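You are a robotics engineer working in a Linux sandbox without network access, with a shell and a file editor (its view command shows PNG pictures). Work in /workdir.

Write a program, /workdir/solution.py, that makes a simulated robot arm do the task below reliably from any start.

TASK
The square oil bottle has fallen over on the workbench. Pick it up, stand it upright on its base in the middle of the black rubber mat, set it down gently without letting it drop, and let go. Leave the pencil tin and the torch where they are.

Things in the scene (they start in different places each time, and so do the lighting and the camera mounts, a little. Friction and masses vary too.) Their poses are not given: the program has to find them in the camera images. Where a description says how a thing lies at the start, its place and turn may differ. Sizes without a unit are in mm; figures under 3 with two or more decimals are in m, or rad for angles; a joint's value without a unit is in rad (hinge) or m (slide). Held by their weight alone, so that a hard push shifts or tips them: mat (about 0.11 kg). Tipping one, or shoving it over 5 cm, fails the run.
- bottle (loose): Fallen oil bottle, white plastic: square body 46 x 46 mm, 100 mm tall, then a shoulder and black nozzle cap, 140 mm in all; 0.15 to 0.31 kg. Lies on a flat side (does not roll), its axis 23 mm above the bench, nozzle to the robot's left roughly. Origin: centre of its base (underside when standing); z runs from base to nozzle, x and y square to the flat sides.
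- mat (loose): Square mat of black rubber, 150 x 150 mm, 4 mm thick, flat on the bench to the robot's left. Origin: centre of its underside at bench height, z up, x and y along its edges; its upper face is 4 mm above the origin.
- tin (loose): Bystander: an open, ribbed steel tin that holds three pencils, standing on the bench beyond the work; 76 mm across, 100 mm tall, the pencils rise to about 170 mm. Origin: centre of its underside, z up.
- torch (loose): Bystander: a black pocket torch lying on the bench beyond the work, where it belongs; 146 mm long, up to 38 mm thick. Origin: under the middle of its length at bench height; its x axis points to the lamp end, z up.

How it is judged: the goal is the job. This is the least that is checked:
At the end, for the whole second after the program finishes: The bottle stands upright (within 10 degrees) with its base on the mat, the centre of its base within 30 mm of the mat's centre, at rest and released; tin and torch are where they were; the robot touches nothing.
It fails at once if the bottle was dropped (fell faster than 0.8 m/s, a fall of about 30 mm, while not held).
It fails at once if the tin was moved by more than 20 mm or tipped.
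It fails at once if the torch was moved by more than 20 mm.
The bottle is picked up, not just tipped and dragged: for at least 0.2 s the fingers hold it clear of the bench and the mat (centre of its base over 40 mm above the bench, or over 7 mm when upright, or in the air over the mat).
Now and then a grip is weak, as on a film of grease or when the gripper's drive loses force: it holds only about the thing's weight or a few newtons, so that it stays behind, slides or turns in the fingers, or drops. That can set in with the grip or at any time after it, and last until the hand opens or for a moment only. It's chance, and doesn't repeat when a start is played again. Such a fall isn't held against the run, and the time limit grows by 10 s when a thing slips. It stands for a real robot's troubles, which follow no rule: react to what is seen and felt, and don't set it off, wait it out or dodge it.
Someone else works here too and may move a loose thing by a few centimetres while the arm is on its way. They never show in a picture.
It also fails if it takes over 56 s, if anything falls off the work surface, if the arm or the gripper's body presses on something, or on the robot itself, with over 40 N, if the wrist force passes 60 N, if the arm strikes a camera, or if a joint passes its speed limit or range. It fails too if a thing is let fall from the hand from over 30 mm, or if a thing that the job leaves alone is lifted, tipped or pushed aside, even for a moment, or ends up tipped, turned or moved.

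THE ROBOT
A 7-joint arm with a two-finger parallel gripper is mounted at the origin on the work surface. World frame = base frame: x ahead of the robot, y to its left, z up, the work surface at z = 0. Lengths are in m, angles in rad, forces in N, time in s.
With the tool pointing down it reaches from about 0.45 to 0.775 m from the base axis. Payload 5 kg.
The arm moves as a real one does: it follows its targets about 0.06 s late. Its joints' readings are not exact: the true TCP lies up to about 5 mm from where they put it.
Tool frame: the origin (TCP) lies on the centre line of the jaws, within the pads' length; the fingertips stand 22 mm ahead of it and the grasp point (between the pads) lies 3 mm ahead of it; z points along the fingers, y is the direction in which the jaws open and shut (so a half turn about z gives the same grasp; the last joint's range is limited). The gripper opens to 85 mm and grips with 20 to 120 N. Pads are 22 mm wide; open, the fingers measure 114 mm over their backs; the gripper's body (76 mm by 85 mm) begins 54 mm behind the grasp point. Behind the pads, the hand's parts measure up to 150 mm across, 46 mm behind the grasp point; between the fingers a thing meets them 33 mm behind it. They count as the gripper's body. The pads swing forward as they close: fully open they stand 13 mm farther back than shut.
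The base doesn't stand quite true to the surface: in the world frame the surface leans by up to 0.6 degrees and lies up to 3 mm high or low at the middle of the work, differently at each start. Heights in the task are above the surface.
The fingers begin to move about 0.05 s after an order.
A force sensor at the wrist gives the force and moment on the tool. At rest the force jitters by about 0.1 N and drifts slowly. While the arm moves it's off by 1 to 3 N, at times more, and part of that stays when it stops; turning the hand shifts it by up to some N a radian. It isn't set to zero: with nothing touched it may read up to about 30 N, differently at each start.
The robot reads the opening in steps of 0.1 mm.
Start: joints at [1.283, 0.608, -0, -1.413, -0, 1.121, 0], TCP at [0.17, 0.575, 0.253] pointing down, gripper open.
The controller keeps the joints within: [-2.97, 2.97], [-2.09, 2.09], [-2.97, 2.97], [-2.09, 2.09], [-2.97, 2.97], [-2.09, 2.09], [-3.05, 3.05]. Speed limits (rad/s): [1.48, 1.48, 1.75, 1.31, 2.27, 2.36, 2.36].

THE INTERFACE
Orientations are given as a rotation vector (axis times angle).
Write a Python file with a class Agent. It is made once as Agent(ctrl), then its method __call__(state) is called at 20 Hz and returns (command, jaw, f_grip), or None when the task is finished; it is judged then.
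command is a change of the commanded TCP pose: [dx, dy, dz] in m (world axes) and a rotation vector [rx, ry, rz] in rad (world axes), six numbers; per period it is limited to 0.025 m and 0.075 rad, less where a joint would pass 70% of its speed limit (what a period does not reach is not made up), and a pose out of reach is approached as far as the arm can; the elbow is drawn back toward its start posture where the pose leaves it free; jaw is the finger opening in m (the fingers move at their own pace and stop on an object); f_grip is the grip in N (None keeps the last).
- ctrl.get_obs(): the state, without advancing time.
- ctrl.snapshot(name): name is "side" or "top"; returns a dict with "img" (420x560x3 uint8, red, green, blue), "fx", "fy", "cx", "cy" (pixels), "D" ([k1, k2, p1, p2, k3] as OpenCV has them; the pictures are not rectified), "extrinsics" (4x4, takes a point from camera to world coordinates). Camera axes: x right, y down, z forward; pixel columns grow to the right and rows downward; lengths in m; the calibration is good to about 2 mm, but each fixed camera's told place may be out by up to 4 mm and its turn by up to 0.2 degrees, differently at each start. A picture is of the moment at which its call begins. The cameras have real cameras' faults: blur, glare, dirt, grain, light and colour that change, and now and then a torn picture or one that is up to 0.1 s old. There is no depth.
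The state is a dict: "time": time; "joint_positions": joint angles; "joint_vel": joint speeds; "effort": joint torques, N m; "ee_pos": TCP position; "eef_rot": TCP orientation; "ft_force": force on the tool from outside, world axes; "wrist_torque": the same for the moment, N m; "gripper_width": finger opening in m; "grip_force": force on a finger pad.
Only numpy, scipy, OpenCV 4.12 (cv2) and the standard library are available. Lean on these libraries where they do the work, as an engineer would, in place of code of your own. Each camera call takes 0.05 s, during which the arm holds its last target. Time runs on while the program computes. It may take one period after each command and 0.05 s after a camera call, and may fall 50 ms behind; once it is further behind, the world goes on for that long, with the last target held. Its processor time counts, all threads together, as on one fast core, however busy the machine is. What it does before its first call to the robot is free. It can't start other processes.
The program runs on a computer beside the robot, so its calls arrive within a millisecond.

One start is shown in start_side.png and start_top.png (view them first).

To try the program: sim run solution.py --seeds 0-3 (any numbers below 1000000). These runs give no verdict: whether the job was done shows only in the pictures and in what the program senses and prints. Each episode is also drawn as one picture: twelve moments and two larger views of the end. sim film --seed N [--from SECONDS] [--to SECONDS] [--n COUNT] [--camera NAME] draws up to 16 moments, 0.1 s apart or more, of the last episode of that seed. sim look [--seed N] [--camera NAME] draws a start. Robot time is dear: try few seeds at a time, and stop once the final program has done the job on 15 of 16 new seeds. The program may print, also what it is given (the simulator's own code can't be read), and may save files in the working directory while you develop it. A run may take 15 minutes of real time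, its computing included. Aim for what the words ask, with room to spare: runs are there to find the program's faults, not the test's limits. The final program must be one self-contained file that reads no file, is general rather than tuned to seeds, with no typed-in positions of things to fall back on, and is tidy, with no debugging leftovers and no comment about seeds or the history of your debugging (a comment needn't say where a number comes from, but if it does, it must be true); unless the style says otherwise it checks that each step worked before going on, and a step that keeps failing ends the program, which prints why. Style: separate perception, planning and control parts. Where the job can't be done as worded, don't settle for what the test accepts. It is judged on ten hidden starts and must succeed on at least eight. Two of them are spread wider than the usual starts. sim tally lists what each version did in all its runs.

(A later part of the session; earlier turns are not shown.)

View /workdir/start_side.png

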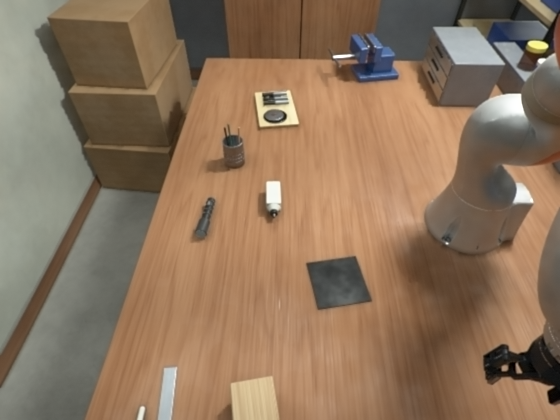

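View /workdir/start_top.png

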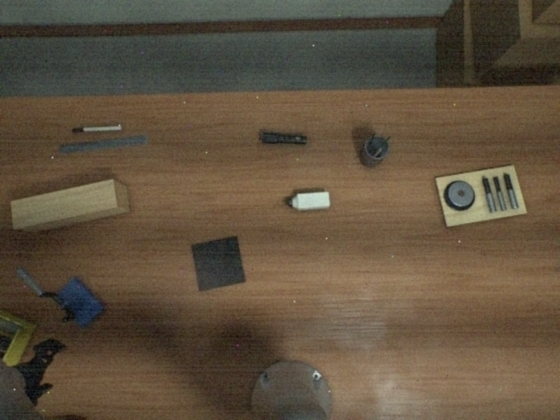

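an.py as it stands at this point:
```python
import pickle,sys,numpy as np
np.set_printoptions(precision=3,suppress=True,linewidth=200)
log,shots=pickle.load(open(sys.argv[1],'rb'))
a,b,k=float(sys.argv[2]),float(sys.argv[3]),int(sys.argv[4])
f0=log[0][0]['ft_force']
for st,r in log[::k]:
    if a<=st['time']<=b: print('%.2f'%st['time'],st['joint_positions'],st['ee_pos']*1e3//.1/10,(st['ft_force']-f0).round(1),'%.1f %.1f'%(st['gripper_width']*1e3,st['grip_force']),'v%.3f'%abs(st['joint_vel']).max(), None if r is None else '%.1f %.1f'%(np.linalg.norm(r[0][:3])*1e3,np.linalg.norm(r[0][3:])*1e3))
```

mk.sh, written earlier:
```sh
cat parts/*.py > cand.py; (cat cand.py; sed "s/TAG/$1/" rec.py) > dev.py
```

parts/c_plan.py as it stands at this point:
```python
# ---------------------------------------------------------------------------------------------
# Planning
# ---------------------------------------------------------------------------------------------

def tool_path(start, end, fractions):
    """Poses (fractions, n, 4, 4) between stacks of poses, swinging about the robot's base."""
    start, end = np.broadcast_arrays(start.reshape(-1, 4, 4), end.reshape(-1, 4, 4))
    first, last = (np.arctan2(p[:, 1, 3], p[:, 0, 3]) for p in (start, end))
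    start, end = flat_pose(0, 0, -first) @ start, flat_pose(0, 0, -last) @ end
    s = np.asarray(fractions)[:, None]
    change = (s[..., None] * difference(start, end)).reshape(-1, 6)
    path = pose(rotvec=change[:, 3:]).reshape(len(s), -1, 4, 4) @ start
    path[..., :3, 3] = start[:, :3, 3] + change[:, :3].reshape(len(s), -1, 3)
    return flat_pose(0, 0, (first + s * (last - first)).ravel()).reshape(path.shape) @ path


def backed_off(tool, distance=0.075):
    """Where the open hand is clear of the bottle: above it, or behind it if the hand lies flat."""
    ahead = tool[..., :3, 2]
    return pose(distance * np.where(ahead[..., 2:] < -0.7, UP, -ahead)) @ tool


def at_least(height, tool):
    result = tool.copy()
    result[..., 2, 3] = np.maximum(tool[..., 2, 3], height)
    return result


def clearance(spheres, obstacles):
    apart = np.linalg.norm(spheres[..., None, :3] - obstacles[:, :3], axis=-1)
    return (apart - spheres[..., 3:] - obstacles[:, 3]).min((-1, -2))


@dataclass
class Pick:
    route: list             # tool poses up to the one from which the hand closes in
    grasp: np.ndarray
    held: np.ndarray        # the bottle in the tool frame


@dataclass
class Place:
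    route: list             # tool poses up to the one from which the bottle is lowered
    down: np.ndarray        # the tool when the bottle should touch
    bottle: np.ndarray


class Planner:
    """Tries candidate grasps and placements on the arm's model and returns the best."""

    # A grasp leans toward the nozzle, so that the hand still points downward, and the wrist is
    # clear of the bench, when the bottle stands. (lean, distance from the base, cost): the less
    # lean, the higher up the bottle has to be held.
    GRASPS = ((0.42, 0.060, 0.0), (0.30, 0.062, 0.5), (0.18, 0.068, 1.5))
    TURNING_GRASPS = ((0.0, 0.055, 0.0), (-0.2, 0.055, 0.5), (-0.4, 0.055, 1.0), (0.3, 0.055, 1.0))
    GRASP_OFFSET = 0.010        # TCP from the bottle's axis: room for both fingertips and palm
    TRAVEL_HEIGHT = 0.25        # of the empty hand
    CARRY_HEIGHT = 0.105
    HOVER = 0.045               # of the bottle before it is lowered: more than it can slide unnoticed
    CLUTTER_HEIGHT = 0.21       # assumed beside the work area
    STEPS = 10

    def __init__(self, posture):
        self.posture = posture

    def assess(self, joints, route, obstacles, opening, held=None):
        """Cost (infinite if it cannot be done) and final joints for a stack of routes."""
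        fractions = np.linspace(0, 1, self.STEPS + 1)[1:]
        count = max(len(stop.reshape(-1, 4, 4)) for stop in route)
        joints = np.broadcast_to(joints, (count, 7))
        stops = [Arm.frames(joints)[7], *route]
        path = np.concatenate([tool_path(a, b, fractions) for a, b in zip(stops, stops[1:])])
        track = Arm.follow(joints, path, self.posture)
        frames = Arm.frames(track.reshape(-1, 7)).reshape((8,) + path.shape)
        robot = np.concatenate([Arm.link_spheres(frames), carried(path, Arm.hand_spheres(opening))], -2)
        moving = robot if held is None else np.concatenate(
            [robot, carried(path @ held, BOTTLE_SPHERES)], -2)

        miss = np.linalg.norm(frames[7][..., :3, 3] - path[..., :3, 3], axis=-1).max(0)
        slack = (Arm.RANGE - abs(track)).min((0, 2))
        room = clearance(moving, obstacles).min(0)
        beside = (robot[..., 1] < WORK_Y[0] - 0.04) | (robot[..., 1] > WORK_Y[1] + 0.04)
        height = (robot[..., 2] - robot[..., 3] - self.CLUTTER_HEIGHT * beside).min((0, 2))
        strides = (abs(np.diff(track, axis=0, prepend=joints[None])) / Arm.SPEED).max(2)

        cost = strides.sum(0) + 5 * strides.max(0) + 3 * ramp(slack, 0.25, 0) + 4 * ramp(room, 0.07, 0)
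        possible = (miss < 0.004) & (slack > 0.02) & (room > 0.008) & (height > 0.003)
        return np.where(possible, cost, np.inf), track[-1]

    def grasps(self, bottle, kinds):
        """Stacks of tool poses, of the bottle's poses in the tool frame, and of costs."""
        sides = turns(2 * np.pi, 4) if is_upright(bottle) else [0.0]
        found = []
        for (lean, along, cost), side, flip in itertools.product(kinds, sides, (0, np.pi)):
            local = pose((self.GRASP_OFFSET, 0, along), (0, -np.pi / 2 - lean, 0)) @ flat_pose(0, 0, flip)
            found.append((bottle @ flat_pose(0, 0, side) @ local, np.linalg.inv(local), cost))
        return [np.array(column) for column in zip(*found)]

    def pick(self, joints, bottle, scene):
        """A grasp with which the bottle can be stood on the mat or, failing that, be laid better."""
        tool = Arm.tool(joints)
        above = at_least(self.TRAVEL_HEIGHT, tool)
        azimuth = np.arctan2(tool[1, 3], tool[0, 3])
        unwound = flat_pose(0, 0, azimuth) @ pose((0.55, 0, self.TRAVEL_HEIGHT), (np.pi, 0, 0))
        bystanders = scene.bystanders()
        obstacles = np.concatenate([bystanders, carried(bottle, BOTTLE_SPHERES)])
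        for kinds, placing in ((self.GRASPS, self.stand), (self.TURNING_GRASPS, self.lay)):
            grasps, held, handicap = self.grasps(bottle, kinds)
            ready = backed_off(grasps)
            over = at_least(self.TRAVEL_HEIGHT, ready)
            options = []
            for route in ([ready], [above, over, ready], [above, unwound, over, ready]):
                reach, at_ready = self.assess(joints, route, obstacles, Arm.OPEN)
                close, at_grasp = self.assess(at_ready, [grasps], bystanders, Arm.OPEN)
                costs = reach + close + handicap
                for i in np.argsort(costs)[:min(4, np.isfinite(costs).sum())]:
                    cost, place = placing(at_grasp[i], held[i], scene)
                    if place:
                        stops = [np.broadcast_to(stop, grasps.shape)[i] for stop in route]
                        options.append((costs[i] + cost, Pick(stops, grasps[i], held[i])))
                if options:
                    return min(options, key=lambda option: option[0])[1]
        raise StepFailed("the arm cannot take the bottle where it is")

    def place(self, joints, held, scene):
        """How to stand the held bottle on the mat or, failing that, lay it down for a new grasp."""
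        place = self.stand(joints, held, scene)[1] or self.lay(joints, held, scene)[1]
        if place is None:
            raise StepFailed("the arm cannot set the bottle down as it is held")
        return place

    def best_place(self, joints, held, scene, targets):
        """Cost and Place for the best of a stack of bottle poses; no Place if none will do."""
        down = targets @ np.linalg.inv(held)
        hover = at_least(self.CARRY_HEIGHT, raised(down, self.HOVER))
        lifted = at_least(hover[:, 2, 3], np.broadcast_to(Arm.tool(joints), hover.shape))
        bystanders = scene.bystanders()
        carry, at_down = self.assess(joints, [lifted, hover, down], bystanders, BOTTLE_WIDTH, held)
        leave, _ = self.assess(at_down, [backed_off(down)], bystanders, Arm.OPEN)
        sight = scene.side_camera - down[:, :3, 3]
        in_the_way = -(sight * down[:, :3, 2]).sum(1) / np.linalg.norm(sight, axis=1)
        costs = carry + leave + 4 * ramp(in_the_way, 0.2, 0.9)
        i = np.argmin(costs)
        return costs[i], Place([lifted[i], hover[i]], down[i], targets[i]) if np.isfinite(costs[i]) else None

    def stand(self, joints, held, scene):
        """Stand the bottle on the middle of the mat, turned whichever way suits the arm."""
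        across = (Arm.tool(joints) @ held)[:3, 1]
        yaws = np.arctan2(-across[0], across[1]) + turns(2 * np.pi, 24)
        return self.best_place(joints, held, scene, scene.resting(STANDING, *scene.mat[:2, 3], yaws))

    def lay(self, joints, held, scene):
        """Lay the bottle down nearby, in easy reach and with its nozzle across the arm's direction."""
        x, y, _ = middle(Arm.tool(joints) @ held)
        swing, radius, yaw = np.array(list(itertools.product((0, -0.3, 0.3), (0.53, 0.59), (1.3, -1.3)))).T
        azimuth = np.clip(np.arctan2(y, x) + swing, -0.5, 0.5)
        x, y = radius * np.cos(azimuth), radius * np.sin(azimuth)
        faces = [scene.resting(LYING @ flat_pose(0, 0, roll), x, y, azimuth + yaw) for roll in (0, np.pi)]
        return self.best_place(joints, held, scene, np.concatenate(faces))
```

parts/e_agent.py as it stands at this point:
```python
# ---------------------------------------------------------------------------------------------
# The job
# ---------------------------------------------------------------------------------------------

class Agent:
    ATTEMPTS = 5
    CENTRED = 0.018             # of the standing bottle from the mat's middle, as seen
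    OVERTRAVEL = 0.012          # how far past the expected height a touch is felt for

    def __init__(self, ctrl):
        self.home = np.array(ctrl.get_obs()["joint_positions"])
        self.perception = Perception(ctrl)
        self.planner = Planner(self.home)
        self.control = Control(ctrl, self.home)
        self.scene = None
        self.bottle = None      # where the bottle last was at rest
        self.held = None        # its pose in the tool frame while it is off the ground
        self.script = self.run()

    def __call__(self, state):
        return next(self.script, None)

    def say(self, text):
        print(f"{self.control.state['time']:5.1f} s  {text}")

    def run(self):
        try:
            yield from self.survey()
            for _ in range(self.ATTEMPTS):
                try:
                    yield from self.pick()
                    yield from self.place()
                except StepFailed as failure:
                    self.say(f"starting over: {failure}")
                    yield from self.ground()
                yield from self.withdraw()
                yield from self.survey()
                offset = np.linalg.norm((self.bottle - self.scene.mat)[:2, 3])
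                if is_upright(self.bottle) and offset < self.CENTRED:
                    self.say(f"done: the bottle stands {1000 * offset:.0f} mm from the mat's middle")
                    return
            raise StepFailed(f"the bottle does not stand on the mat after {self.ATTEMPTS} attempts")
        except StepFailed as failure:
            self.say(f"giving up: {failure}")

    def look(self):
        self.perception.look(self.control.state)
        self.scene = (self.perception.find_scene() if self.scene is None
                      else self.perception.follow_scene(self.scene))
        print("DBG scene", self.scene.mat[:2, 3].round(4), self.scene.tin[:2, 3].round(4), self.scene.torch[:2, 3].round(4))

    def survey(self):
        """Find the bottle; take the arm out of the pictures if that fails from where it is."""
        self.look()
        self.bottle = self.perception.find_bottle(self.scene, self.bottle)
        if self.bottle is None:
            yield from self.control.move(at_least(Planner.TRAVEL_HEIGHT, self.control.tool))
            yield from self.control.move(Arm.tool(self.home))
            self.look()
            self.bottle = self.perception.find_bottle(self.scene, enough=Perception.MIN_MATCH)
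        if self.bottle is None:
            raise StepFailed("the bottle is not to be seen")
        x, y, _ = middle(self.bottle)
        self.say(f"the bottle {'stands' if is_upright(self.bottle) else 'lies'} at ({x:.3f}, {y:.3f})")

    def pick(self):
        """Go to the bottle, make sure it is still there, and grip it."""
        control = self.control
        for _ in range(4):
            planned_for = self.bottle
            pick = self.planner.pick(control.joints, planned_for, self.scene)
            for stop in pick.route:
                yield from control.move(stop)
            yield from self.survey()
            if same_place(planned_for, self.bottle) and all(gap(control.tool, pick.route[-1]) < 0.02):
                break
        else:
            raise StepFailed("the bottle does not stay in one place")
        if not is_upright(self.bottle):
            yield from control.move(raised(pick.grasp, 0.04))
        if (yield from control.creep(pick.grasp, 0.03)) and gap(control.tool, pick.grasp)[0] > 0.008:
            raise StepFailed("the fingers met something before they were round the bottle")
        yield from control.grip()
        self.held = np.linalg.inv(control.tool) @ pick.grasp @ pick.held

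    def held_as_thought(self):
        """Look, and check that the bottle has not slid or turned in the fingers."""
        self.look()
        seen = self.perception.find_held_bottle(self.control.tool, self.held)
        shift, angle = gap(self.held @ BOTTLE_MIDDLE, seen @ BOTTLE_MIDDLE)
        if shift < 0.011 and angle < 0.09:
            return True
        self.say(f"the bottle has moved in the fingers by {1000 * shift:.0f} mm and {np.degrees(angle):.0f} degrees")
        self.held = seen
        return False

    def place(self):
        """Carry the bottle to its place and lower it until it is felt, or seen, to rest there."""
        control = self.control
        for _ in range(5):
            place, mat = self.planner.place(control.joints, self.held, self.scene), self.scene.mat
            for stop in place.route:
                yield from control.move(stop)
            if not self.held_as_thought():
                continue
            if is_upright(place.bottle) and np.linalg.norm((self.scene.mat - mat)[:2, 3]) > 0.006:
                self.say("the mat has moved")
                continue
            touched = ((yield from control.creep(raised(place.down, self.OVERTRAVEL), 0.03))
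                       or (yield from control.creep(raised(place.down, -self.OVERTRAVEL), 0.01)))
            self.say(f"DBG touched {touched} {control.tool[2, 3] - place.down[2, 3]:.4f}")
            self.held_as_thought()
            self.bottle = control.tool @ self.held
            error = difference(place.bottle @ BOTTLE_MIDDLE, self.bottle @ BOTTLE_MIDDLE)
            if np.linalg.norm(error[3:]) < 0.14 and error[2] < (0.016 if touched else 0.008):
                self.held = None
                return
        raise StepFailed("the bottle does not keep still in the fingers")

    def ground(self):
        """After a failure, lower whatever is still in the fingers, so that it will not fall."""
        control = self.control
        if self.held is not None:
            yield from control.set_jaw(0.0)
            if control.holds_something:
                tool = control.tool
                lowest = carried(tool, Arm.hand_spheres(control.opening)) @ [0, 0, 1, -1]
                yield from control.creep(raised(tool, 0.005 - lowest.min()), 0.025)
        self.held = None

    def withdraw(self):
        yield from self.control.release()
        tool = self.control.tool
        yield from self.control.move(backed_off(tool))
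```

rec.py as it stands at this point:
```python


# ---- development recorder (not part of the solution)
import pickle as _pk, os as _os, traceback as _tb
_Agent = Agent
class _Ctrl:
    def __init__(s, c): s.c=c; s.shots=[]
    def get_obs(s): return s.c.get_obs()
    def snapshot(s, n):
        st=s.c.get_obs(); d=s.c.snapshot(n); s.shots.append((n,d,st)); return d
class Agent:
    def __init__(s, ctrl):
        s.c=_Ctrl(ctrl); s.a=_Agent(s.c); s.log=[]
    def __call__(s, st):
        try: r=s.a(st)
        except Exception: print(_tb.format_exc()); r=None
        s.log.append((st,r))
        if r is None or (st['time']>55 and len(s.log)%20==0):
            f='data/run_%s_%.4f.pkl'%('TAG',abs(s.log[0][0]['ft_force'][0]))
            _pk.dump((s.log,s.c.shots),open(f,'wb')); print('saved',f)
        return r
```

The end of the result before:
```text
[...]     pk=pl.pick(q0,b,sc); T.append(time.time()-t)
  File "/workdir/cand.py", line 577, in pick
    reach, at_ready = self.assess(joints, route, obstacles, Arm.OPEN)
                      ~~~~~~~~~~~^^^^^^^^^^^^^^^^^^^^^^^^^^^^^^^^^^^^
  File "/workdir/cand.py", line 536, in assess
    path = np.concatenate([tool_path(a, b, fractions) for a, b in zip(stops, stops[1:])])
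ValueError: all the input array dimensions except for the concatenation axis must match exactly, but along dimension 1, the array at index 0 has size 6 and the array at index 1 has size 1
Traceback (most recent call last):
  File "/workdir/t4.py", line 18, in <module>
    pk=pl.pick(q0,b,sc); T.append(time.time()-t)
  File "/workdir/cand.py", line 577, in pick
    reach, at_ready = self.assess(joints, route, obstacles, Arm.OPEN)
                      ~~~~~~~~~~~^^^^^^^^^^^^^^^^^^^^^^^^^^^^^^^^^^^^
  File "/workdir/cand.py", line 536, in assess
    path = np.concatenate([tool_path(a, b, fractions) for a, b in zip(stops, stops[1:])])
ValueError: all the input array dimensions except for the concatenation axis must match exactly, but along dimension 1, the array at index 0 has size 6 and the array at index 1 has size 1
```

```bash
cd /workdir; python3 - <<'E'
p='parts/c_plan.py'; s=open(p).read()
s=s.replace('''        count = max(len(stop.reshape(-1, 4, 4)) for stop in route)
        joints = np.broadcast_to(joints, (count, 7))
        stops = [Arm.frames(joints)[7], *route]
''','''        route = np.broadcast_arrays(*route)
        joints = np.broadcast_to(joints, (len(route[0]), 7))
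        stops = [Arm.frames(joints)[7], *route]
''')
open(p,'w').write(s)
E
sh mk.sh b; export OMP_NUM_THREADS=1; python3 t4.py 0 .75 > o1 & python3 t4.py 1 3.14 > o2 & python3 t4.py 2 3.14 s > o3; wait; cat o1 o2 o3
```

```text
Traceback (most recent call last):
  File "/workdir/t4.py", line 19, in <module>
    c,q1=pl.assess(q0,pk.route+[pk.grasp],sc.bystanders(),.085)
         ~~~~~~~~~^^^^^^^^^^^^^^^^^^^^^^^^^^^^^^^^^^^^^^^^^^^^^
  File "/workdir/cand.py", line 536, in assess
    path = np.concatenate([tool_path(a, b, fractions) for a, b in zip(stops, stops[1:])])
ValueError: all the input array dimensions except for the concatenation axis must match exactly, but along dimension 1, the array at index 0 has size 4 and the array at index 1 has size 1
Traceback (most recent call last):
  File "/workdir/t4.py", line 19, in <module>
    c,q1=pl.assess(q0,pk.route+[pk.grasp],sc.bystanders(),.085)
         ~~~~~~~~~^^^^^^^^^^^^^^^^^^^^^^^^^^^^^^^^^^^^^^^^^^^^^
  File "/workdir/cand.py", line 536, in assess
    path = np.concatenate([tool_path(a, b, fractions) for a, b in zip(stops, stops[1:])])
ValueError: all the input array dimensions except for the concatenation axis must match exactly, but along dimension 1, the array at index 0 has size 4 and the array at index 1 has size 1
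Traceback (most recent call last):
  File "/workdir/t4.py", line 19, in <module>
    c,q1=pl.assess(q0,pk.route+[pk.grasp],sc.bystanders(),.085)
         ~~~~~~~~~^^^^^^^^^^^^^^^^^^^^^^^^^^^^^^^^^^^^^^^^^^^^^
  File "/workdir/cand.py", line 536, in assess
    path = np.concatenate([tool_path(a, b, fractions) for a, b in zip(stops, stops[1:])])
ValueError: all the input array dimensions except for the concatenation axis must match exactly, but along dimension 1, the array at index 0 has size 4 and the array at index 1 has size 1
```

```bash
cd /workdir; sed -i 's/route = np.broadcast_arrays(\*route)/route = np.broadcast_arrays(*(stop.reshape(-1, 4, 4) for stop in route))/' parts/c_plan.py
sh mk.sh b; export OMP_NUM_THREADS=1; python3 t4.py 0 .75 > o1 & python3 t4.py 1 3.14 > o2 & python3 t4.py 2 3.14 s > o3; wait; cat o1 o2 o3
```

```text
('lay', -0.4) b [ 0.441 -0.096  0.451  2.377] m [0.56  0.331 0.651] tin [ 0.779 -0.278] to [ 0.672 -0.172]
('lay', -0.4) b [ 0.597 -0.137  0.613  2.014] m [0.673 0.266 0.723] tin [ 0.819 -0.122] to [0.686 0.08 ]
the arm cannot take the bottle where it is b [ 0.635 -0.141  0.651  1.643] m [0.531 0.168 0.557] tin [0.802 0.004] to [ 0.69  -0.278]
('lay', -0.4) b [ 0.403 -0.168  0.437  2.436] m [0.396 0.169 0.43 ] tin [ 0.781 -0.299] to [0.694 0.092]
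('lay', -0.4) b [ 0.448 -0.008  0.448  2.155] m [0.519 0.198 0.555] tin [ 0.734 -0.288] to [ 0.733 -0.037]
('lay', -0.4) b [ 0.43  -0.027  0.431  1.945] m [0.387 0.191 0.432] tin [ 0.779 -0.292] to [0.743 0.067]
('lay', -0.4) b [ 0.44  -0.131  0.459  2.464] m [0.537 0.359 0.646] tin [0.805 0.184] to [ 0.722 -0.127]
('lay', -0.4) b [ 0.425 -0.095  0.436  2.071] m [0.649 0.152 0.666] tin [ 0.752 -0.141] to [0.786 0.005]
('lay', -0.0) b [ 0.618 -0.237  0.662  1.73 ] m [0.646 0.332 0.726] tin [ 0.748 -0.049] to [ 0.772 -0.213]
('lay', -0.4) b [ 0.572 -0.355  0.673  1.727] m [0.603 0.331 0.688] tin [ 0.795 -0.137] to [0.668 0.03 ]
('lay', -0.4) b [0.447 0.012 0.447 2.136] m [0.64  0.229 0.68 ] tin [ 0.768 -0.308] to [ 0.702 -0.132]
('lay', -0.4) b [ 0.392 -0.224  0.452  2.395] m [0.581 0.302 0.655] tin [0.799 0.069] to [ 0.669 -0.214]
Counter({('stand', 0.42): 83, ('stand', 0.18): 18, ('lay', -0.4): 10, ('stand', 0.3): 7, 'the arm cannot take the bottle where it is': 1, ('lay', -0.0): 1}) 0.1515305583216563 0.6081113815307617
Counter({('stand', 0.42): 84, ('stand', 0.3): 15, ('stand', 0.18): 13, ('lay', -0.4): 7, ('lay', -0.0): 1}) 0.14570121169090272 0.48374271392822266
the arm cannot take the bottle where it is b [ 0.554 -0.216  0.595  1.388] m [0.629 0.233 0.671] tin [ 0.809 -0.17 ] to [0.673 0.051]
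the arm cannot take the bottle where it is b [ 0.521 -0.345  0.625 -0.169] m [0.525 0.276 0.593] tin [ 0.733 -0.015] to [ 0.68  -0.183]
the arm cannot take the bottle where it is b [ 0.584 -0.269  0.643  1.194] m [0.545 0.388 0.669] tin [ 0.724 -0.117] to [0.759 0.052]
the arm cannot take the bottle where it is b [ 0.574 -0.321  0.658  4.376] m [0.456 0.135 0.475] tin [ 0.777 -0.113] to [ 0.719 -0.27 ]
the arm cannot take the bottle where it is b [ 0.529 -0.234  0.579  4.71 ] m [0.479 0.3   0.565] tin [ 0.786 -0.019] to [0.676 0.102]
the arm cannot take the bottle where it is b [0.49  0.069 0.495 2.24 ] m [0.542 0.134 0.559] tin [ 0.743 -0.267] to [ 0.748 -0.045]
the arm cannot take the bottle where it is b [0.456 0.256 0.522 0.77 ] m [0.548 0.21  0.586] tin [ 0.736 -0.267] to [ 0.718 -0.101]
the arm cannot take the bottle where it is b [ 0.443  0.18   0.478 -0.989] m [0.612 0.273 0.67 ] tin [0.756 0.027] to [ 0.714 -0.123]
the arm cannot take the bottle where it is b [ 0.609 -0.267  0.665  3.021] m [0.566 0.366 0.674] tin [ 0.75  -0.029] to [0.733 0.164]
the arm cannot take the bottle where it is b [ 0.37  -0.248  0.445  2.584] m [0.531 0.186 0.563] tin [ 0.802 -0.088] to [ 0.708 -0.209]
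the arm cannot take the bottle where it is b [ 0.381 -0.231  0.446  0.797] m [0.504 0.23  0.554] tin [ 0.775 -0.184] to [0.797 0.119]
the arm cannot take the bottle where it is b [ 0.527 -0.042  0.529  3.916] m [0.493 0.193 0.529] tin [0.81  0.133] to [ 0.738 -0.295]
Counter({('stand', 0.42): 74, ('stand', 0.3): 26, 'the arm cannot take the bottle where it is': 12, ('stand', 0.18): 7, ('lay', 0.3): 1}) 0.15573511962537412 0.5590653419494629
```

```bash
cd /workdir; python3 - <<'E'
p='parts/c_plan.py'; s=open(p).read()
s=s.replace("GRASPS = ((0.42, 0.060, 0.0), (0.30, 0.062, 0.5), (0.18, 0.068, 1.5))","GRASPS = ((0.42, 0.060, 0.0), (0.30, 0.062, 0.7), (0.18, 0.068, 2.0), (0.80, 0.082, 4.0))")
s=s.replace("ahead[..., 2:] < -0.7","ahead[..., 2:] < -0.8").replace("above it, or behind it if the hand lies flat.","straight up if it points down, else back.")
s=s.replace("room = clearance(moving, obstacles).min(0)","room = clearance(moving, obstacles)")
a=s.index("        cost = strides.sum"); b=s.index("        return np.where(possible")
s=s[:a]+'''        crowding = ramp(room, 0.07, 0) ** 2
        cost = (strides.sum(0) + 5 * strides.max(0) + 3 * ramp(slack, 0.25, 0)
                + 6 * crowding.max(0) + crowding.sum(0))
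        possible = (miss < 0.004) & (slack > 0.02) & (room.min(0) > 0.003) & (height > 0.003)
'''+s[b:]
a=s.index("    def best_place"); b=s.index("    def stand(")
s=s[:a]+'''    def best_place(self, joints, held, scene, targets):
        """Cost and Place for the best of a stack of bottle poses; no Place if none will do."""
        down = targets @ np.linalg.inv(held)
        hover = at_least(self.CARRY_HEIGHT, raised(down, self.HOVER))
        lifted = at_least(hover[:, 2, 3], np.broadcast_to(Arm.tool(joints), hover.shape))
        detour = tool_path(lifted, hover, [0.5])[0]
        detour[:, :2, 3] *= 0.82        # nearer the robot, away from the bystanders
        sight = scene.side_camera - down[:, :3, 3]
        hiding = ramp(-(sight * down[:, :3, 2]).sum(1) / np.linalg.norm(sight, axis=1), 0.2, 0.9)
        bystanders = scene.bystanders()
        best = np.inf, None
        for route, handicap in (([lifted, hover], 0.0), ([lifted, detour, hover], 1.5)):
            carry, at_down = self.assess(joints, [*route, down], bystanders, BOTTLE_WIDTH, held)
            leave, _ = self.assess(at_down, [backed_off(down)], bystanders, Arm.OPEN)
            costs = carry + leave + 4 * hiding + handicap
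            i = np.argmin(costs)
            if costs[i] < best[0]:
                best = costs[i], Place([stop[i] for stop in route], down[i], targets[i])
        return best

'''+s[b:]
s=s.replace('''            options = []
            for route in ([ready], [above, over, ready], [above, unwound, over, ready]):
                reach, at_ready = self.assess(joints, route, obstacles, Arm.OPEN)
                close, at_grasp = self.assess(at_ready, [grasps], bystanders, Arm.OPEN)
                costs = reach + close + handicap
                for i in np.argsort(costs)[:min(4, np.isfinite(costs).sum())]:
                    cost, place = placing(at_grasp[i], held[i], scene)
                    if place:
                        stops = [np.broadcast_to(stop, grasps.shape)[i] for stop in route]
                        options.append((costs[i] + cost, Pick(stops, grasps[i], held[i])))
                if options:
                    return min(options, key=lambda option: option[0])[1]
''','''            reaches = {}        # for each grasp, the best way there
            for route in ([ready], [above, over, ready], [above, unwound, over, ready]):
                reach, at_ready = self.assess(joints, route, obstacles, Arm.OPEN)
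                close, at_grasp = self.assess(at_ready, [grasps], bystanders, Arm.OPEN)
                for i, cost in enumerate(reach + close + handicap + 0.5 * len(route)):
                    if cost < reaches.get(i, [np.inf])[0]:
                        stops = [np.broadcast_to(stop, grasps.shape)[i] for stop in route]
                        reaches[i] = cost, at_grasp[i], Pick(stops, grasps[i], held[i])
            options = []
            for cost, at_grasp, pick in sorted(reaches.values(), key=lambda reach: reach[0]):
                further, place = placing(at_grasp, pick.held, scene)
                if place:
                    options.append((cost + further, pick))
                if len(options) == 3:
                    break
            if options:
                return min(options, key=lambda option: option[0])[1]
''')
open(p,'w').write(s)
p='parts/e_agent.py'; s=open(p).read()
s=s.replace('''        if not is_upright(self.bottle):
            yield from control.move(raised(pick.grasp, 0.04))
''','''        yield from control.move(backed_off(pick.grasp, 0.043))
''')
open(p,'w').write(s)
E
sh mk.sh b; export OMP_NUM_THREADS=1; python3 t4.py 0 .75 > o1 & python3 t4.py 1 3.14 > o2 & python3 t4.py 2 3.14 s > o3; wait; cat o1 o2 o3
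```

```text
('lay', -0.4) b [ 0.441 -0.096  0.451  2.377] m [0.56  0.331 0.651] tin [ 0.779 -0.278] to [ 0.672 -0.172]
('lay', -0.4) b [ 0.403 -0.168  0.437  2.436] m [0.396 0.169 0.43 ] tin [ 0.781 -0.299] to [0.694 0.092]
('lay', -0.4) b [ 0.448 -0.008  0.448  2.155] m [0.519 0.198 0.555] tin [ 0.734 -0.288] to [ 0.733 -0.037]
('lay', -0.4) b [ 0.43  -0.027  0.431  1.945] m [0.387 0.191 0.432] tin [ 0.779 -0.292] to [0.743 0.067]
('lay', -0.4) b [ 0.44  -0.131  0.459  2.464] m [0.537 0.359 0.646] tin [0.805 0.184] to [ 0.722 -0.127]
('lay', -0.4) b [ 0.425 -0.095  0.436  2.071] m [0.649 0.152 0.666] tin [ 0.752 -0.141] to [0.786 0.005]
('lay', -0.4) b [0.447 0.012 0.447 2.136] m [0.64  0.229 0.68 ] tin [ 0.768 -0.308] to [ 0.702 -0.132]
('lay', -0.4) b [ 0.392 -0.224  0.452  2.395] m [0.581 0.302 0.655] tin [0.799 0.069] to [ 0.669 -0.214]
Counter({('stand', 0.42): 90, ('stand', 0.18): 13, ('stand', 0.3): 9, ('lay', -0.4): 8}) 0.30232782165209454 0.49437832832336426
Counter({('stand', 0.42): 92, ('stand', 0.18): 11, ('stand', 0.3): 10, ('lay', -0.4): 7}) 0.2996436059474945 0.3595864772796631
Counter({('stand', 0.42): 74, ('stand', 0.8): 24, ('stand', 0.3): 20, ('stand', 0.18): 2}) 0.3786248465379079 0.5419235229492188
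```

```bash
cd /workdir; sed -i 's/print("DBG scene".*/pass/' parts/e_agent.py; sh mk.sh b; sim run dev.py --seeds 1-4
```

```text
seed 1: ran (18.28 s, 0.73 s of it while the program computed)
  peaks (forces smoothed over 0.04 s; joint_speed as a share of its limit): {'wrist_N': 9.08, 'joint_speed': 0.36}
  printed:
    DBG find 0.881 [ 0.5335 -0.1166  0.023 ] [-0.361  0.933  0.   ]
      0.3 s  the bottle lies at (0.534, -0.117)
    DBG find 0.475 [ 0.5316 -0.1202  0.023 ] [-0.331  0.943  0.   ]
    DBG near 0.475 [ 0.5314 -0.1203  0.023 ] [-0.329  0.944  0.   ]
      4.3 s  the bottle lies at (0.531, -0.120)
    DBG held 0.534 0.416 [ 0.0068  0.0002  0.0017 -0.     -0.0003 -0.    ]
     14.8 s  DBG touched True 0.0002
    DBG held 0.471 0.385 [ 0.0083  0.0002  0.0016 -0.     -0.0011 -0.    ]
    DBG find 0.448 [0.6383 0.3112 0.059 ] [0. 0. 1.]
    DBG near 0.448 [0.6383 0.3111 0.059 ] [0. 0. 1.]
     17.0 s  the bottle stands at (0.638, 0.311)
     17.0 s  done: the bottle stands 5 mm from the mat's middle
    saved data/run_b_1.7100.pkl
seed 2: ran (22.65 s, 1.0 s of it while the program computed)
  peaks (forces smoothed over 0.04 s; joint_speed as a share of its limit): {'wrist_N': 8.32, 'joint_speed': 0.48}; upsets: ['bottle was moved 19 mm at 3.9 s']
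  printed:
    DBG find 0.922 [ 0.4753 -0.152   0.023 ] [0.049 0.999 0.   ]
      0.3 s  the bottle lies at (0.475, -0.152)
    DBG find 0.537 [ 0.4926 -0.1622  0.023 ] [0.123 0.992 0.   ]
    DBG near 0.539 [ 0.4909 -0.1628  0.023 ] [0.096 0.995 0.   ]
      5.4 s  the bottle lies at (0.491, -0.163)
    DBG find 0.522 [ 0.4921 -0.1583  0.023 ] [0.113 0.994 0.   ]
    DBG near 0.522 [ 0.4913 -0.1602  0.023 ] [0.099 0.995 0.   ]
      9.0 s  the bottle lies at (0.491, -0.160)
    DBG held 0.597 0.536 [-0.0007 -0.0002  0.0084  0.     -0.0566  0.    ]
     19.2 s  DBG touched True 0.0001
    DBG held 0.578 0.525 [-0.0003 -0.0002  0.0081 -0.     -0.055  -0.    ]
    DBG find 0.567 [0.6361 0.1925 0.059 ] [0. 0. 1.]
    DBG near 0.567 [0.6359 0.1924 0.059 ] [0. 0. 1.]
     21.4 s  the bottle stands at (0.636, 0.192)
     21.4 s  done: the bottle stands 9 mm from the mat's middle
    saved data/run_b_0.4268.pkl
seed 3: stopped at 11.41 s: the force at the wrist passed 60 N (11.41 s, 0.83 s of it while the program computed)
  peaks (forces smoothed over 0.04 s; joint_speed as a share of its limit): {'wrist_N': 64.83, 'joint_speed': 0.35}; upsets: ['bottle was moved 25 mm at 2.6 s']
  printed:
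    DBG find 0.908 [ 0.4523 -0.0976  0.023 ] [0.12  0.993 0.   ]
      0.3 s  the bottle lies at (0.452, -0.098)
    DBG find 0.54 [ 0.4385 -0.0753  0.023 ] [0.128 0.992 0.   ]
    DBG near 0.54 [ 0.4378 -0.0758  0.023 ] [0.08  0.997 0.   ]
      4.1 s  the bottle lies at (0.438, -0.076)
    DBG find 0.638 [ 0.4385 -0.0757  0.023 ] [0.118 0.993 0.   ]
    DBG near 0.64 [ 0.4383 -0.0758  0.023 ] [0.073 0.997 0.   ]
      7.9 s  the bottle lies at (0.438, -0.076)
     11.0 s  starting over: the hand met something on its way
seed 4: ran (18.85 s, 0.7 s of it while the program computed)
  peaks (forces smoothed over 0.04 s; joint_speed as a share of its limit): {'wrist_N': 11.78, 'joint_speed': 0.53}
  printed:
    DBG find 0.95 [ 0.6084 -0.0227  0.023 ] [0.092 0.996 0.   ]
      0.3 s  the bottle lies at (0.608, -0.023)
    DBG find 0.75 [ 0.6088 -0.0239  0.023 ] [0.121 0.993 0.   ]
    DBG near 0.75 [ 0.6088 -0.024   0.023 ] [0.12  0.993 0.   ]
      5.3 s  the bottle lies at (0.609, -0.024)
    DBG held 0.399 0.314 [ 0.0033  0.0002 -0.0026 -0.      0.0007 -0.    ]
     15.3 s  DBG touched True -0.0015
    DBG held 0.343 0.282 [ 0.0062  0.0002 -0.004   0.     -0.0128 -0.    ]
    DBG find 0.366 [0.4653 0.1837 0.059 ] [0. 0. 1.]
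    DBG near 0.366 [0.4654 0.1839 0.059 ] [0. 0. 1.]
     17.6 s  the bottle stands at (0.465, 0.184)
     17.6 s  done: the bottle stands 3 mm from the mat's middle
    saved data/run_b_12.9628.pkl
seed 1 drawn, picture: /workdir/pics/film_12_1.png
seed 2 drawn, picture: /workdir/pics/film_12_2.png
seed 3 drawn, picture: /workdir/pics/film_12_3.png
seed 4 drawn, picture: /workdir/pics/film_12_4.png
4 run
```

```bash
cd /workdir; sim film --seed 3 --from 7.5 --to 11.4 --n 12 --camera side
```

View /workdir/pics/film_12_3.png

```text
picture: /workdir/pics/part_0_3.png
```

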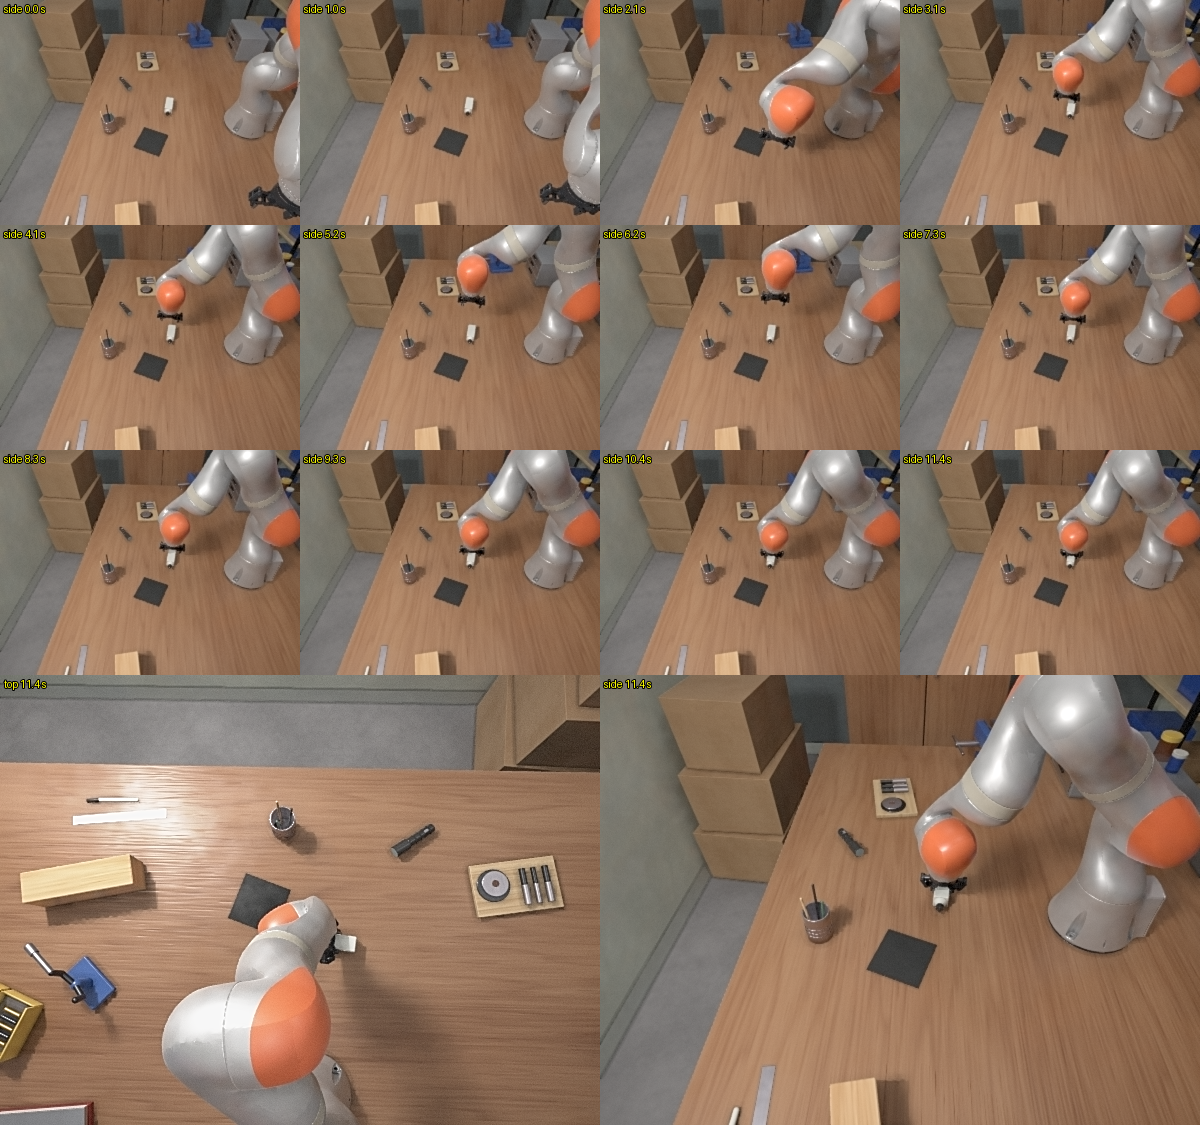

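```bash
cd /workdir; python3 - <<'E'
s=open('rec.py').read()
s=s.replace("if r is None or (st['time']>55 and len(s.log)%20==0):","if r is None or (st['time']>55 and len(s.log)%20==0) or np.linalg.norm(st['ft_force']-s.log[0][0]['ft_force'])>25:")
s=s.replace("; print('saved',f)","\n            if r is None: print('saved',f)")
open('rec.py','w').write(s)
E
sh mk.sh c; sim run dev.py --seeds 3; python3 an.py data/run_c_5.2393.pkl 8.5 12 1
```

```text
seed 3: stopped at 20.45 s: the force at the wrist passed 60 N (20.45 s, 1.23 s of it while the program computed)
  peaks (forces smoothed over 0.04 s; joint_speed as a share of its limit): {'wrist_N': 67.11, 'joint_speed': 0.35}; upsets: ['bottle was moved 25 mm at 2.5 s']
  printed:
    DBG find 0.908 [ 0.4523 -0.0976  0.023 ] [0.12  0.993 0.   ]
      0.3 s  the bottle lies at (0.452, -0.098)
    DBG find 0.54 [ 0.4387 -0.0753  0.023 ] [0.123 0.992 0.   ]
    DBG near 0.54 [ 0.4377 -0.0758  0.023 ] [0.081 0.997 0.   ]
      4.1 s  the bottle lies at (0.438, -0.076)
    DBG find 0.641 [ 0.4383 -0.0761  0.023 ] [0.076 0.997 0.   ]
    DBG near 0.641 [ 0.4379 -0.0758  0.023 ] [0.078 0.997 0.   ]
      7.7 s  the bottle lies at (0.438, -0.076)
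     10.8 s  starting over: the hand met something on its way
    DBG find 0.652 [ 0.4379 -0.0757  0.023 ] [0.038 0.999 0.   ]
    DBG near 0.651 [ 0.4381 -0.075   0.023 ] [0.031 1.    0.   ]
     13.4 s  the bottle lies at (0.438, -0.075)
    DBG find 0.653 [ 0.4381 -0.0761  0.023 ] [0.032 1.    0.   ]
    DBG near 0.653 [ 0.4381 -0.0759  0.023 ] [0.034 0.999 0.   ]
     16.9 s  the bottle lies at (0.438, -0.076)
     20.0 s  starting over: the hand met something on its way
seed 3 drawn, picture: /workdir/pics/film_13_3.png
1 run
8.53 [ 0.312  0.706 -0.268 -1.98  -0.437  0.597 -1.013] [438.1 -70.9  75.6] [ 0.  -0.3  0.5] 85.0 0.0 v0.040 1.5 0.0
8.58 [ 0.312  0.709 -0.268 -1.979 -0.437  0.594 -1.012] [438.2 -70.9  74.4] [ 0.1  0.  -0. ] 85.0 0.0 v0.069 1.5 0.0
8.63 [ 0.312  0.712 -0.269 -1.979 -0.437  0.591 -1.01 ] [438.1 -70.9  72.9] [-0.2  0.2 -0.6] 85.0 0.0 v0.073 1.5 0.0
8.68 [ 0.313  0.716 -0.27  -1.979 -0.437  0.588 -1.009] [438.1 -70.9  71.4] [-0.1  0.1 -0.1] 85.0 0.0 v0.073 1.5 0.0
8.73 [ 0.313  0.72  -0.27  -1.979 -0.437  0.585 -1.008] [438.1 -70.9  69.9] [-0.2  0.1 -0.6] 85.0 0.0 v0.072 1.5 0.0
8.78 [ 0.314  0.723 -0.271 -1.978 -0.437  0.582 -1.007] [438.1 -70.9  68.5] [-0.4  0.2 -0.3] 85.0 0.0 v0.071 1.5 0.0
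8.83 [ 0.314  0.727 -0.271 -1.978 -0.437  0.579 -1.005] [438.1 -70.9  67. ] [-0.5  0.   0. ] 85.0 0.0 v0.071 1.5 0.0
8.88 [ 0.314  0.731 -0.271 -1.977 -0.437  0.576 -1.004] [438.1 -70.9  65.5] [-0.3 -0.5 -0.4] 85.0 0.0 v0.072 1.5 0.0
8.93 [ 0.315  0.734 -0.272 -1.977 -0.437  0.573 -1.003] [438.1 -70.8  64. ] [ 0.1 -0.2 -0.3] 85.0 0.0 v0.072 1.5 0.0
8.98 [ 0.315  0.738 -0.272 -1.977 -0.437  0.57  -1.002] [438.1 -70.9  62.5] [ 0.6 -0.4 -0.4] 85.0 0.0 v0.073 1.5 0.0
9.03 [ 0.316  0.741 -0.273 -1.976 -0.437  0.567 -1.   ] [438.1 -70.9  61. ] [ 0.1  0.4 -0.6] 85.0 0.0 v0.073 1.5 0.0
9.08 [ 0.316  0.745 -0.273 -1.976 -0.437  0.564 -0.999] [438.1 -70.9  59.6] [ 0.1  0.5 -0.5] 85.0 0.0 v0.072 1.5 0.0
9.13 [ 0.317  0.749 -0.274 -1.975 -0.437  0.561 -0.998] [438.1 -70.9  58.1] [ 0.  -0.1 -0.9] 85.0 0.0 v0.073 1.5 0.0
9.18 [ 0.317  0.752 -0.275 -1.975 -0.436  0.558 -0.997] [438.1 -70.9  56.6] [ 0.  -0.2 -0.4] 85.0 0.0 v0.072 1.5 0.0
9.23 [ 0.318  0.756 -0.275 -1.974 -0.437  0.555 -0.996] [438.1 -70.9  55.1] [-0.1  0.  -0.6] 85.0 0.0 v0.072 1.5 0.0
9.28 [ 0.318  0.76  -0.275 -1.974 -0.436  0.552 -0.994] [438.1 -70.9  53.6] [-0.2 -0.1 -0.2] 85.0 0.0 v0.074 1.5 0.0
9.33 [ 0.319  0.763 -0.276 -1.973 -0.436  0.549 -0.994] [438.1 -70.9  52.1] [-0.3 -0.4 -0.2] 85.0 0.0 v0.075 1.5 0.0
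9.38 [ 0.32   0.767 -0.277 -1.973 -0.435  0.546 -0.993] [438.1 -70.9  50.7] [-0.4 -0.2 -0.5] 85.0 0.0 v0.074 1.5 0.0
9.43 [ 0.32   0.771 -0.278 -1.972 -0.436  0.543 -0.991] [438.1 -70.9  49.2] [-0.5  0.  -0.2] 85.0 0.0 v0.073 1.5 0.0
9.48 [ 0.32   0.774 -0.278 -1.972 -0.435  0.54  -0.99 ] [438.1 -70.8  47.7] [-0.3 -0.3  0.1] 85.0 0.0 v0.074 1.5 0.0
9.53 [ 0.321  0.778 -0.279 -1.971 -0.435  0.537 -0.989] [438.1 -70.8  46.2] [-0.3 -0.1  0.1] 85.0 0.0 v0.074 1.5 0.0
9.58 [ 0.321  0.782 -0.279 -1.97  -0.435  0.535 -0.988] [438.1 -70.9  44.8] [-0.1 -0.2 -0.1] 85.0 0.0 v0.072 1.5 0.0
9.63 [ 0.322  0.785 -0.28  -1.97  -0.435  0.532 -0.987] [438.1 -70.9  43.3] [-0.4  0.1 -0.2] 85.0 0.0 v0.075 1.5 0.0
9.68 [ 0.322  0.789 -0.28  -1.969 -0.434  0.529 -0.986] [438.1 -70.9  41.8] [-0.2 -0.1 -0.1] 85.0 0.0 v0.074 1.5 0.0
9.73 [ 0.323  0.793 -0.281 -1.969 -0.434  0.526 -0.985] [438.1 -70.9  40.3] [-0.  -0.3 -0.1] 85.0 0.0 v0.073 1.5 0.0
9.78 [ 0.323  0.796 -0.281 -1.968 -0.435  0.523 -0.983] [438.1 -70.9  38.8] [-0.3 -0.  -0.2] 85.0 0.0 v0.073 1.5 0.0
9.83 [ 0.323  0.8   -0.281 -1.967 -0.435  0.52  -0.982] [438.1 -70.9  37.3] [-0.2 -0.3 -0.3] 85.0 0.0 v0.073 1.5 0.0
9.88 [ 0.324  0.804 -0.281 -1.967 -0.435  0.518 -0.98 ] [438.1 -70.8  35.9] [ 0.1 -0.3 -0. ] 85.0 0.0 v0.073 1.5 0.0
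9.93 [ 0.324  0.807 -0.282 -1.966 -0.435  0.515 -0.979] [438.1 -70.8  34.4] [-0.4 -0.5  0.1] 85.0 0.0 v0.073 0.0 0.0
9.98 [ 0.324  0.81  -0.282 -1.965 -0.435  0.513 -0.978] [438.1 -70.9  33.2] [-0.1 -0.4 -1.4] 85.0 0.0 v0.030 0.0 0.0
10.03 [ 0.324  0.811 -0.282 -1.965 -0.435  0.512 -0.978] [438.1 -70.8  32.9] [-0.2  0.1 -0.7] 85.0 0.0 v0.003 0.0 0.0
10.08 [ 0.324  0.811 -0.282 -1.965 -0.435  0.512 -0.978] [438.1 -70.8  32.9] [-0.3 -0.1 -0.5] 85.0 0.0 v0.001 0.0 0.0
10.13 [ 0.324  0.811 -0.282 -1.965 -0.435  0.512 -0.978] [438.1 -70.8  33. ] [-0.4 -0.1  0. ] 85.0 0.0 v0.002 0.0 0.0
10.18 [ 0.324  0.811 -0.282 -1.965 -0.435  0.512 -0.978] [438.1 -70.9  33. ] [-0.1  0.1 -0.2] 79.5 0.0 v0.001 0.0 0.0
10.23 [ 0.324  0.811 -0.282 -1.965 -0.435  0.512 -0.978] [438.1 -70.8  33. ] [-0.2 -0.2 -0.3] 72.8 0.0 v0.001 0.0 0.0
10.28 [ 0.324  0.811 -0.282 -1.965 -0.435  0.512 -0.978] [438.1 -70.9  33. ] [-0.3  0.  -0. ] 65.8 0.0 v0.000 0.0 0.0
10.33 [ 0.324  0.811 -0.282 -1.965 -0.435  0.512 -0.978] [438.1 -70.8  33. ] [ 0.1  0.1 -0.4] 58.6 0.0 v0.001 0.0 0.0
10.38 [ 0.324  0.811 -0.282 -1.965 -0.435  0.512 -0.978] [438.1 -70.8  33. ] [-0.3 -0.2 -0.2] 51.1 0.0 v0.001 0.0 0.0
10.43 [ 0.324  0.811 -0.282 -1.965 -0.435  0.513 -0.978] [438.2 -70.9  33.1] [-4.3  6.9 24.9] 45.8 41.5 v0.020 0.0 0.0
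10.48 [ 0.324  0.81  -0.282 -1.965 -0.435  0.513 -0.978] [438.1 -70.9  33.2] [-2.3  3.5 14.9] 45.7 43.0 v0.001 0.0 0.0
10.53 [ 0.324  0.81  -0.282 -1.965 -0.435  0.513 -0.978] [438.1 -70.9  33.2] [-2.1  3.7 15.1] 45.7 43.0 v0.001 0.7 0.0
10.65 [ 0.324  0.81  -0.282 -1.965 -0.435  0.513 -0.978] [438.2 -70.8  33.3] [-0.5 -0.1 -3.8] 45.1 54.1 v0.015 0.7 0.4
10.70 [ 0.324  0.81  -0.282 -1.966 -0.435  0.513 -0.978] [438.2 -70.8  33.4] [-0.4  0.2 -0.5] 45.8 14.1 v0.012 0.0 0.0
10.75 [ 0.325  0.81  -0.283 -1.966 -0.434  0.512 -0.979] [438.2 -70.8  33.2] [-0.3  0.  -0.1] 45.9 7.3 v0.021 0.0 0.0
10.80 [ 0.325  0.811 -0.283 -1.965 -0.433  0.512 -0.98 ] [438.1 -70.8  33. ] [-0.3  0.1  0.4] 45.9 6.6 v0.009 0.0 0.0
10.85 [ 0.325  0.811 -0.283 -1.965 -0.433  0.512 -0.98 ] [438.1 -70.8  33. ] [-0.2 -0.1  0.3] 45.9 6.5 v0.001 0.0 0.0
10.90 [ 0.325  0.811 -0.283 -1.965 -0.433  0.512 -0.98 ] [438.2 -70.8  33. ] [-0.5 -0.3  0.1] 45.9 6.5 v0.001 0.0 0.0
10.95 [ 0.325  0.811 -0.283 -1.966 -0.433  0.512 -0.98 ] [438.1 -70.8  33. ] [-0.6 -0.1  0.1] 45.9 6.4 v0.002 0.0 0.0
11.00 [ 0.325  0.811 -0.283 -1.965 -0.433  0.512 -0.98 ] [438.1 -70.8  33. ] [-0.3 -0.2  0.3] 45.9 6.4 v0.001 0.0 0.0
11.05 [ 0.325  0.811 -0.283 -1.965 -0.433  0.512 -0.98 ] [438.1 -70.8  33. ] [-0.4 -0.2  0.4] 45.9 6.4 v0.001 0.0 0.0
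11.10 [ 0.325  0.811 -0.283 -1.965 -0.433  0.512 -0.98 ] [438.1 -70.8  33. ] [-0.4 -0.3  0.4] 45.9 6.4 v0.000 0.0 0.0
11.15 [ 0.325  0.811 -0.283 -1.965 -0.433  0.512 -0.98 ] [438.2 -70.8  33.1] [-0.3 -0.4  0.4] 45.9 6.4 v0.000 1.2 0.0
11.20 [ 0.325  0.811 -0.284 -1.965 -0.433  0.511 -0.979] [438.2 -70.8  32.8] [-0.7  0.4  1.2] 45.9 6.5 v0.036 1.2 0.0
11.25 [ 0.326  0.814 -0.284 -1.965 -0.433  0.509 -0.978] [438.2 -70.8  31.7] [-0.9  0.3  0.4] 45.9 6.7 v0.059 1.2 0.0
11.30 [ 0.326  0.817 -0.284 -1.964 -0.433  0.507 -0.978] [438.2 -70.8  30.5] [-0.5 -0.1 -0.2] 45.9 6.5 v0.064 1.2 0.0
11.35 [ 0.327  0.82  -0.285 -1.964 -0.432  0.504 -0.977] [438.2 -70.8  29.3] [-0.3  0.3  0.4] 45.9 6.5 v0.065 1.2 0.0
11.40 [ 0.328  0.824 -0.286 -1.963 -0.431  0.502 -0.977] [438.2 -70.8  28. ] [-0.2  0.2 -0. ] 45.9 6.5 v0.063 1.2 0.0
11.45 [ 0.328  0.827 -0.286 -1.962 -0.431  0.5   -0.976] [438.2 -70.8  26.8] [-0.6  0.3  0.2] 45.9 6.5 v0.063 1.2 0.0
11.50 [ 0.328  0.83  -0.286 -1.962 -0.431  0.497 -0.975] [438.2 -70.8  25.5] [-0.3  0.2  0.1] 45.9 6.5 v0.062 0.0 0.0
11.55 [ 0.328  0.832 -0.286 -1.961 -0.431  0.496 -0.974] [438.2 -70.8  24.5] [ 0.3 -0.1 -0.6] 45.9 6.5 v0.026 0.0 0.0
11.60 [ 0.328  0.833 -0.286 -1.961 -0.431  0.495 -0.974] [438.2 -70.8  24.3] [ 0.1 -0.2 -0.1] 45.9 6.5 v0.002 0.0 0.0
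11.65 [ 0.328  0.833 -0.287 -1.961 -0.431  0.495 -0.974] [438.2 -70.8  24.3] [-0.1 -0.  -0.5] 45.9 6.4 v0.001 0.0 0.0
11.70 [ 0.328  0.833 -0.287 -1.961 -0.431  0.495 -0.974] [438.2 -70.8  24.3] [-0.1 -0.3 -0.5] 45.9 6.3 v0.001 0.0 0.0
11.75 [ 0.328  0.833 -0.287 -1.961 -0.431  0.495 -0.974] [438.2 -70.8  24.3] [-0.3 -0.2 -0.4] 51.9 0.0 v0.002 0.0 0.0
11.80 [ 0.328  0.833 -0.287 -1.961 -0.431  0.495 -0.974] [438.2 -70.8  24.3] [-0.3  0.1 -0.4] 59.1 0.0 v0.000 0.0 0.0
11.85 [ 0.328  0.833 -0.287 -1.961 -0.431  0.495 -0.974] [438.2 -70.8  24.3] [-0.2 -0.1 -0.3] 66.3 0.0 v0.001 0.0 0.0
11.90 [ 0.328  0.833 -0.287 -1.961 -0.431  0.495 -0.974] [438.2 -70.8  24.3] [-0.3 -0.2 -0.4] 73.1 0.0 v0.001 0.0 0.0
11.95 [ 0.328  0.833 -0.287 -1.961 -0.431  0.495 -0.974] [438.2 -70.8  24.3] [-0.1 -0.2 -0.6] 79.9 0.0 v0.000 0.0 0.0
12.00 [ 0.328  0.833 -0.287 -1.961 -0.431  0.495 -0.974] [438.2 -70.8  24.3] [ 0.   0.1 -0.1] 84.6 0.0 v0.001 0.0 0.0
```

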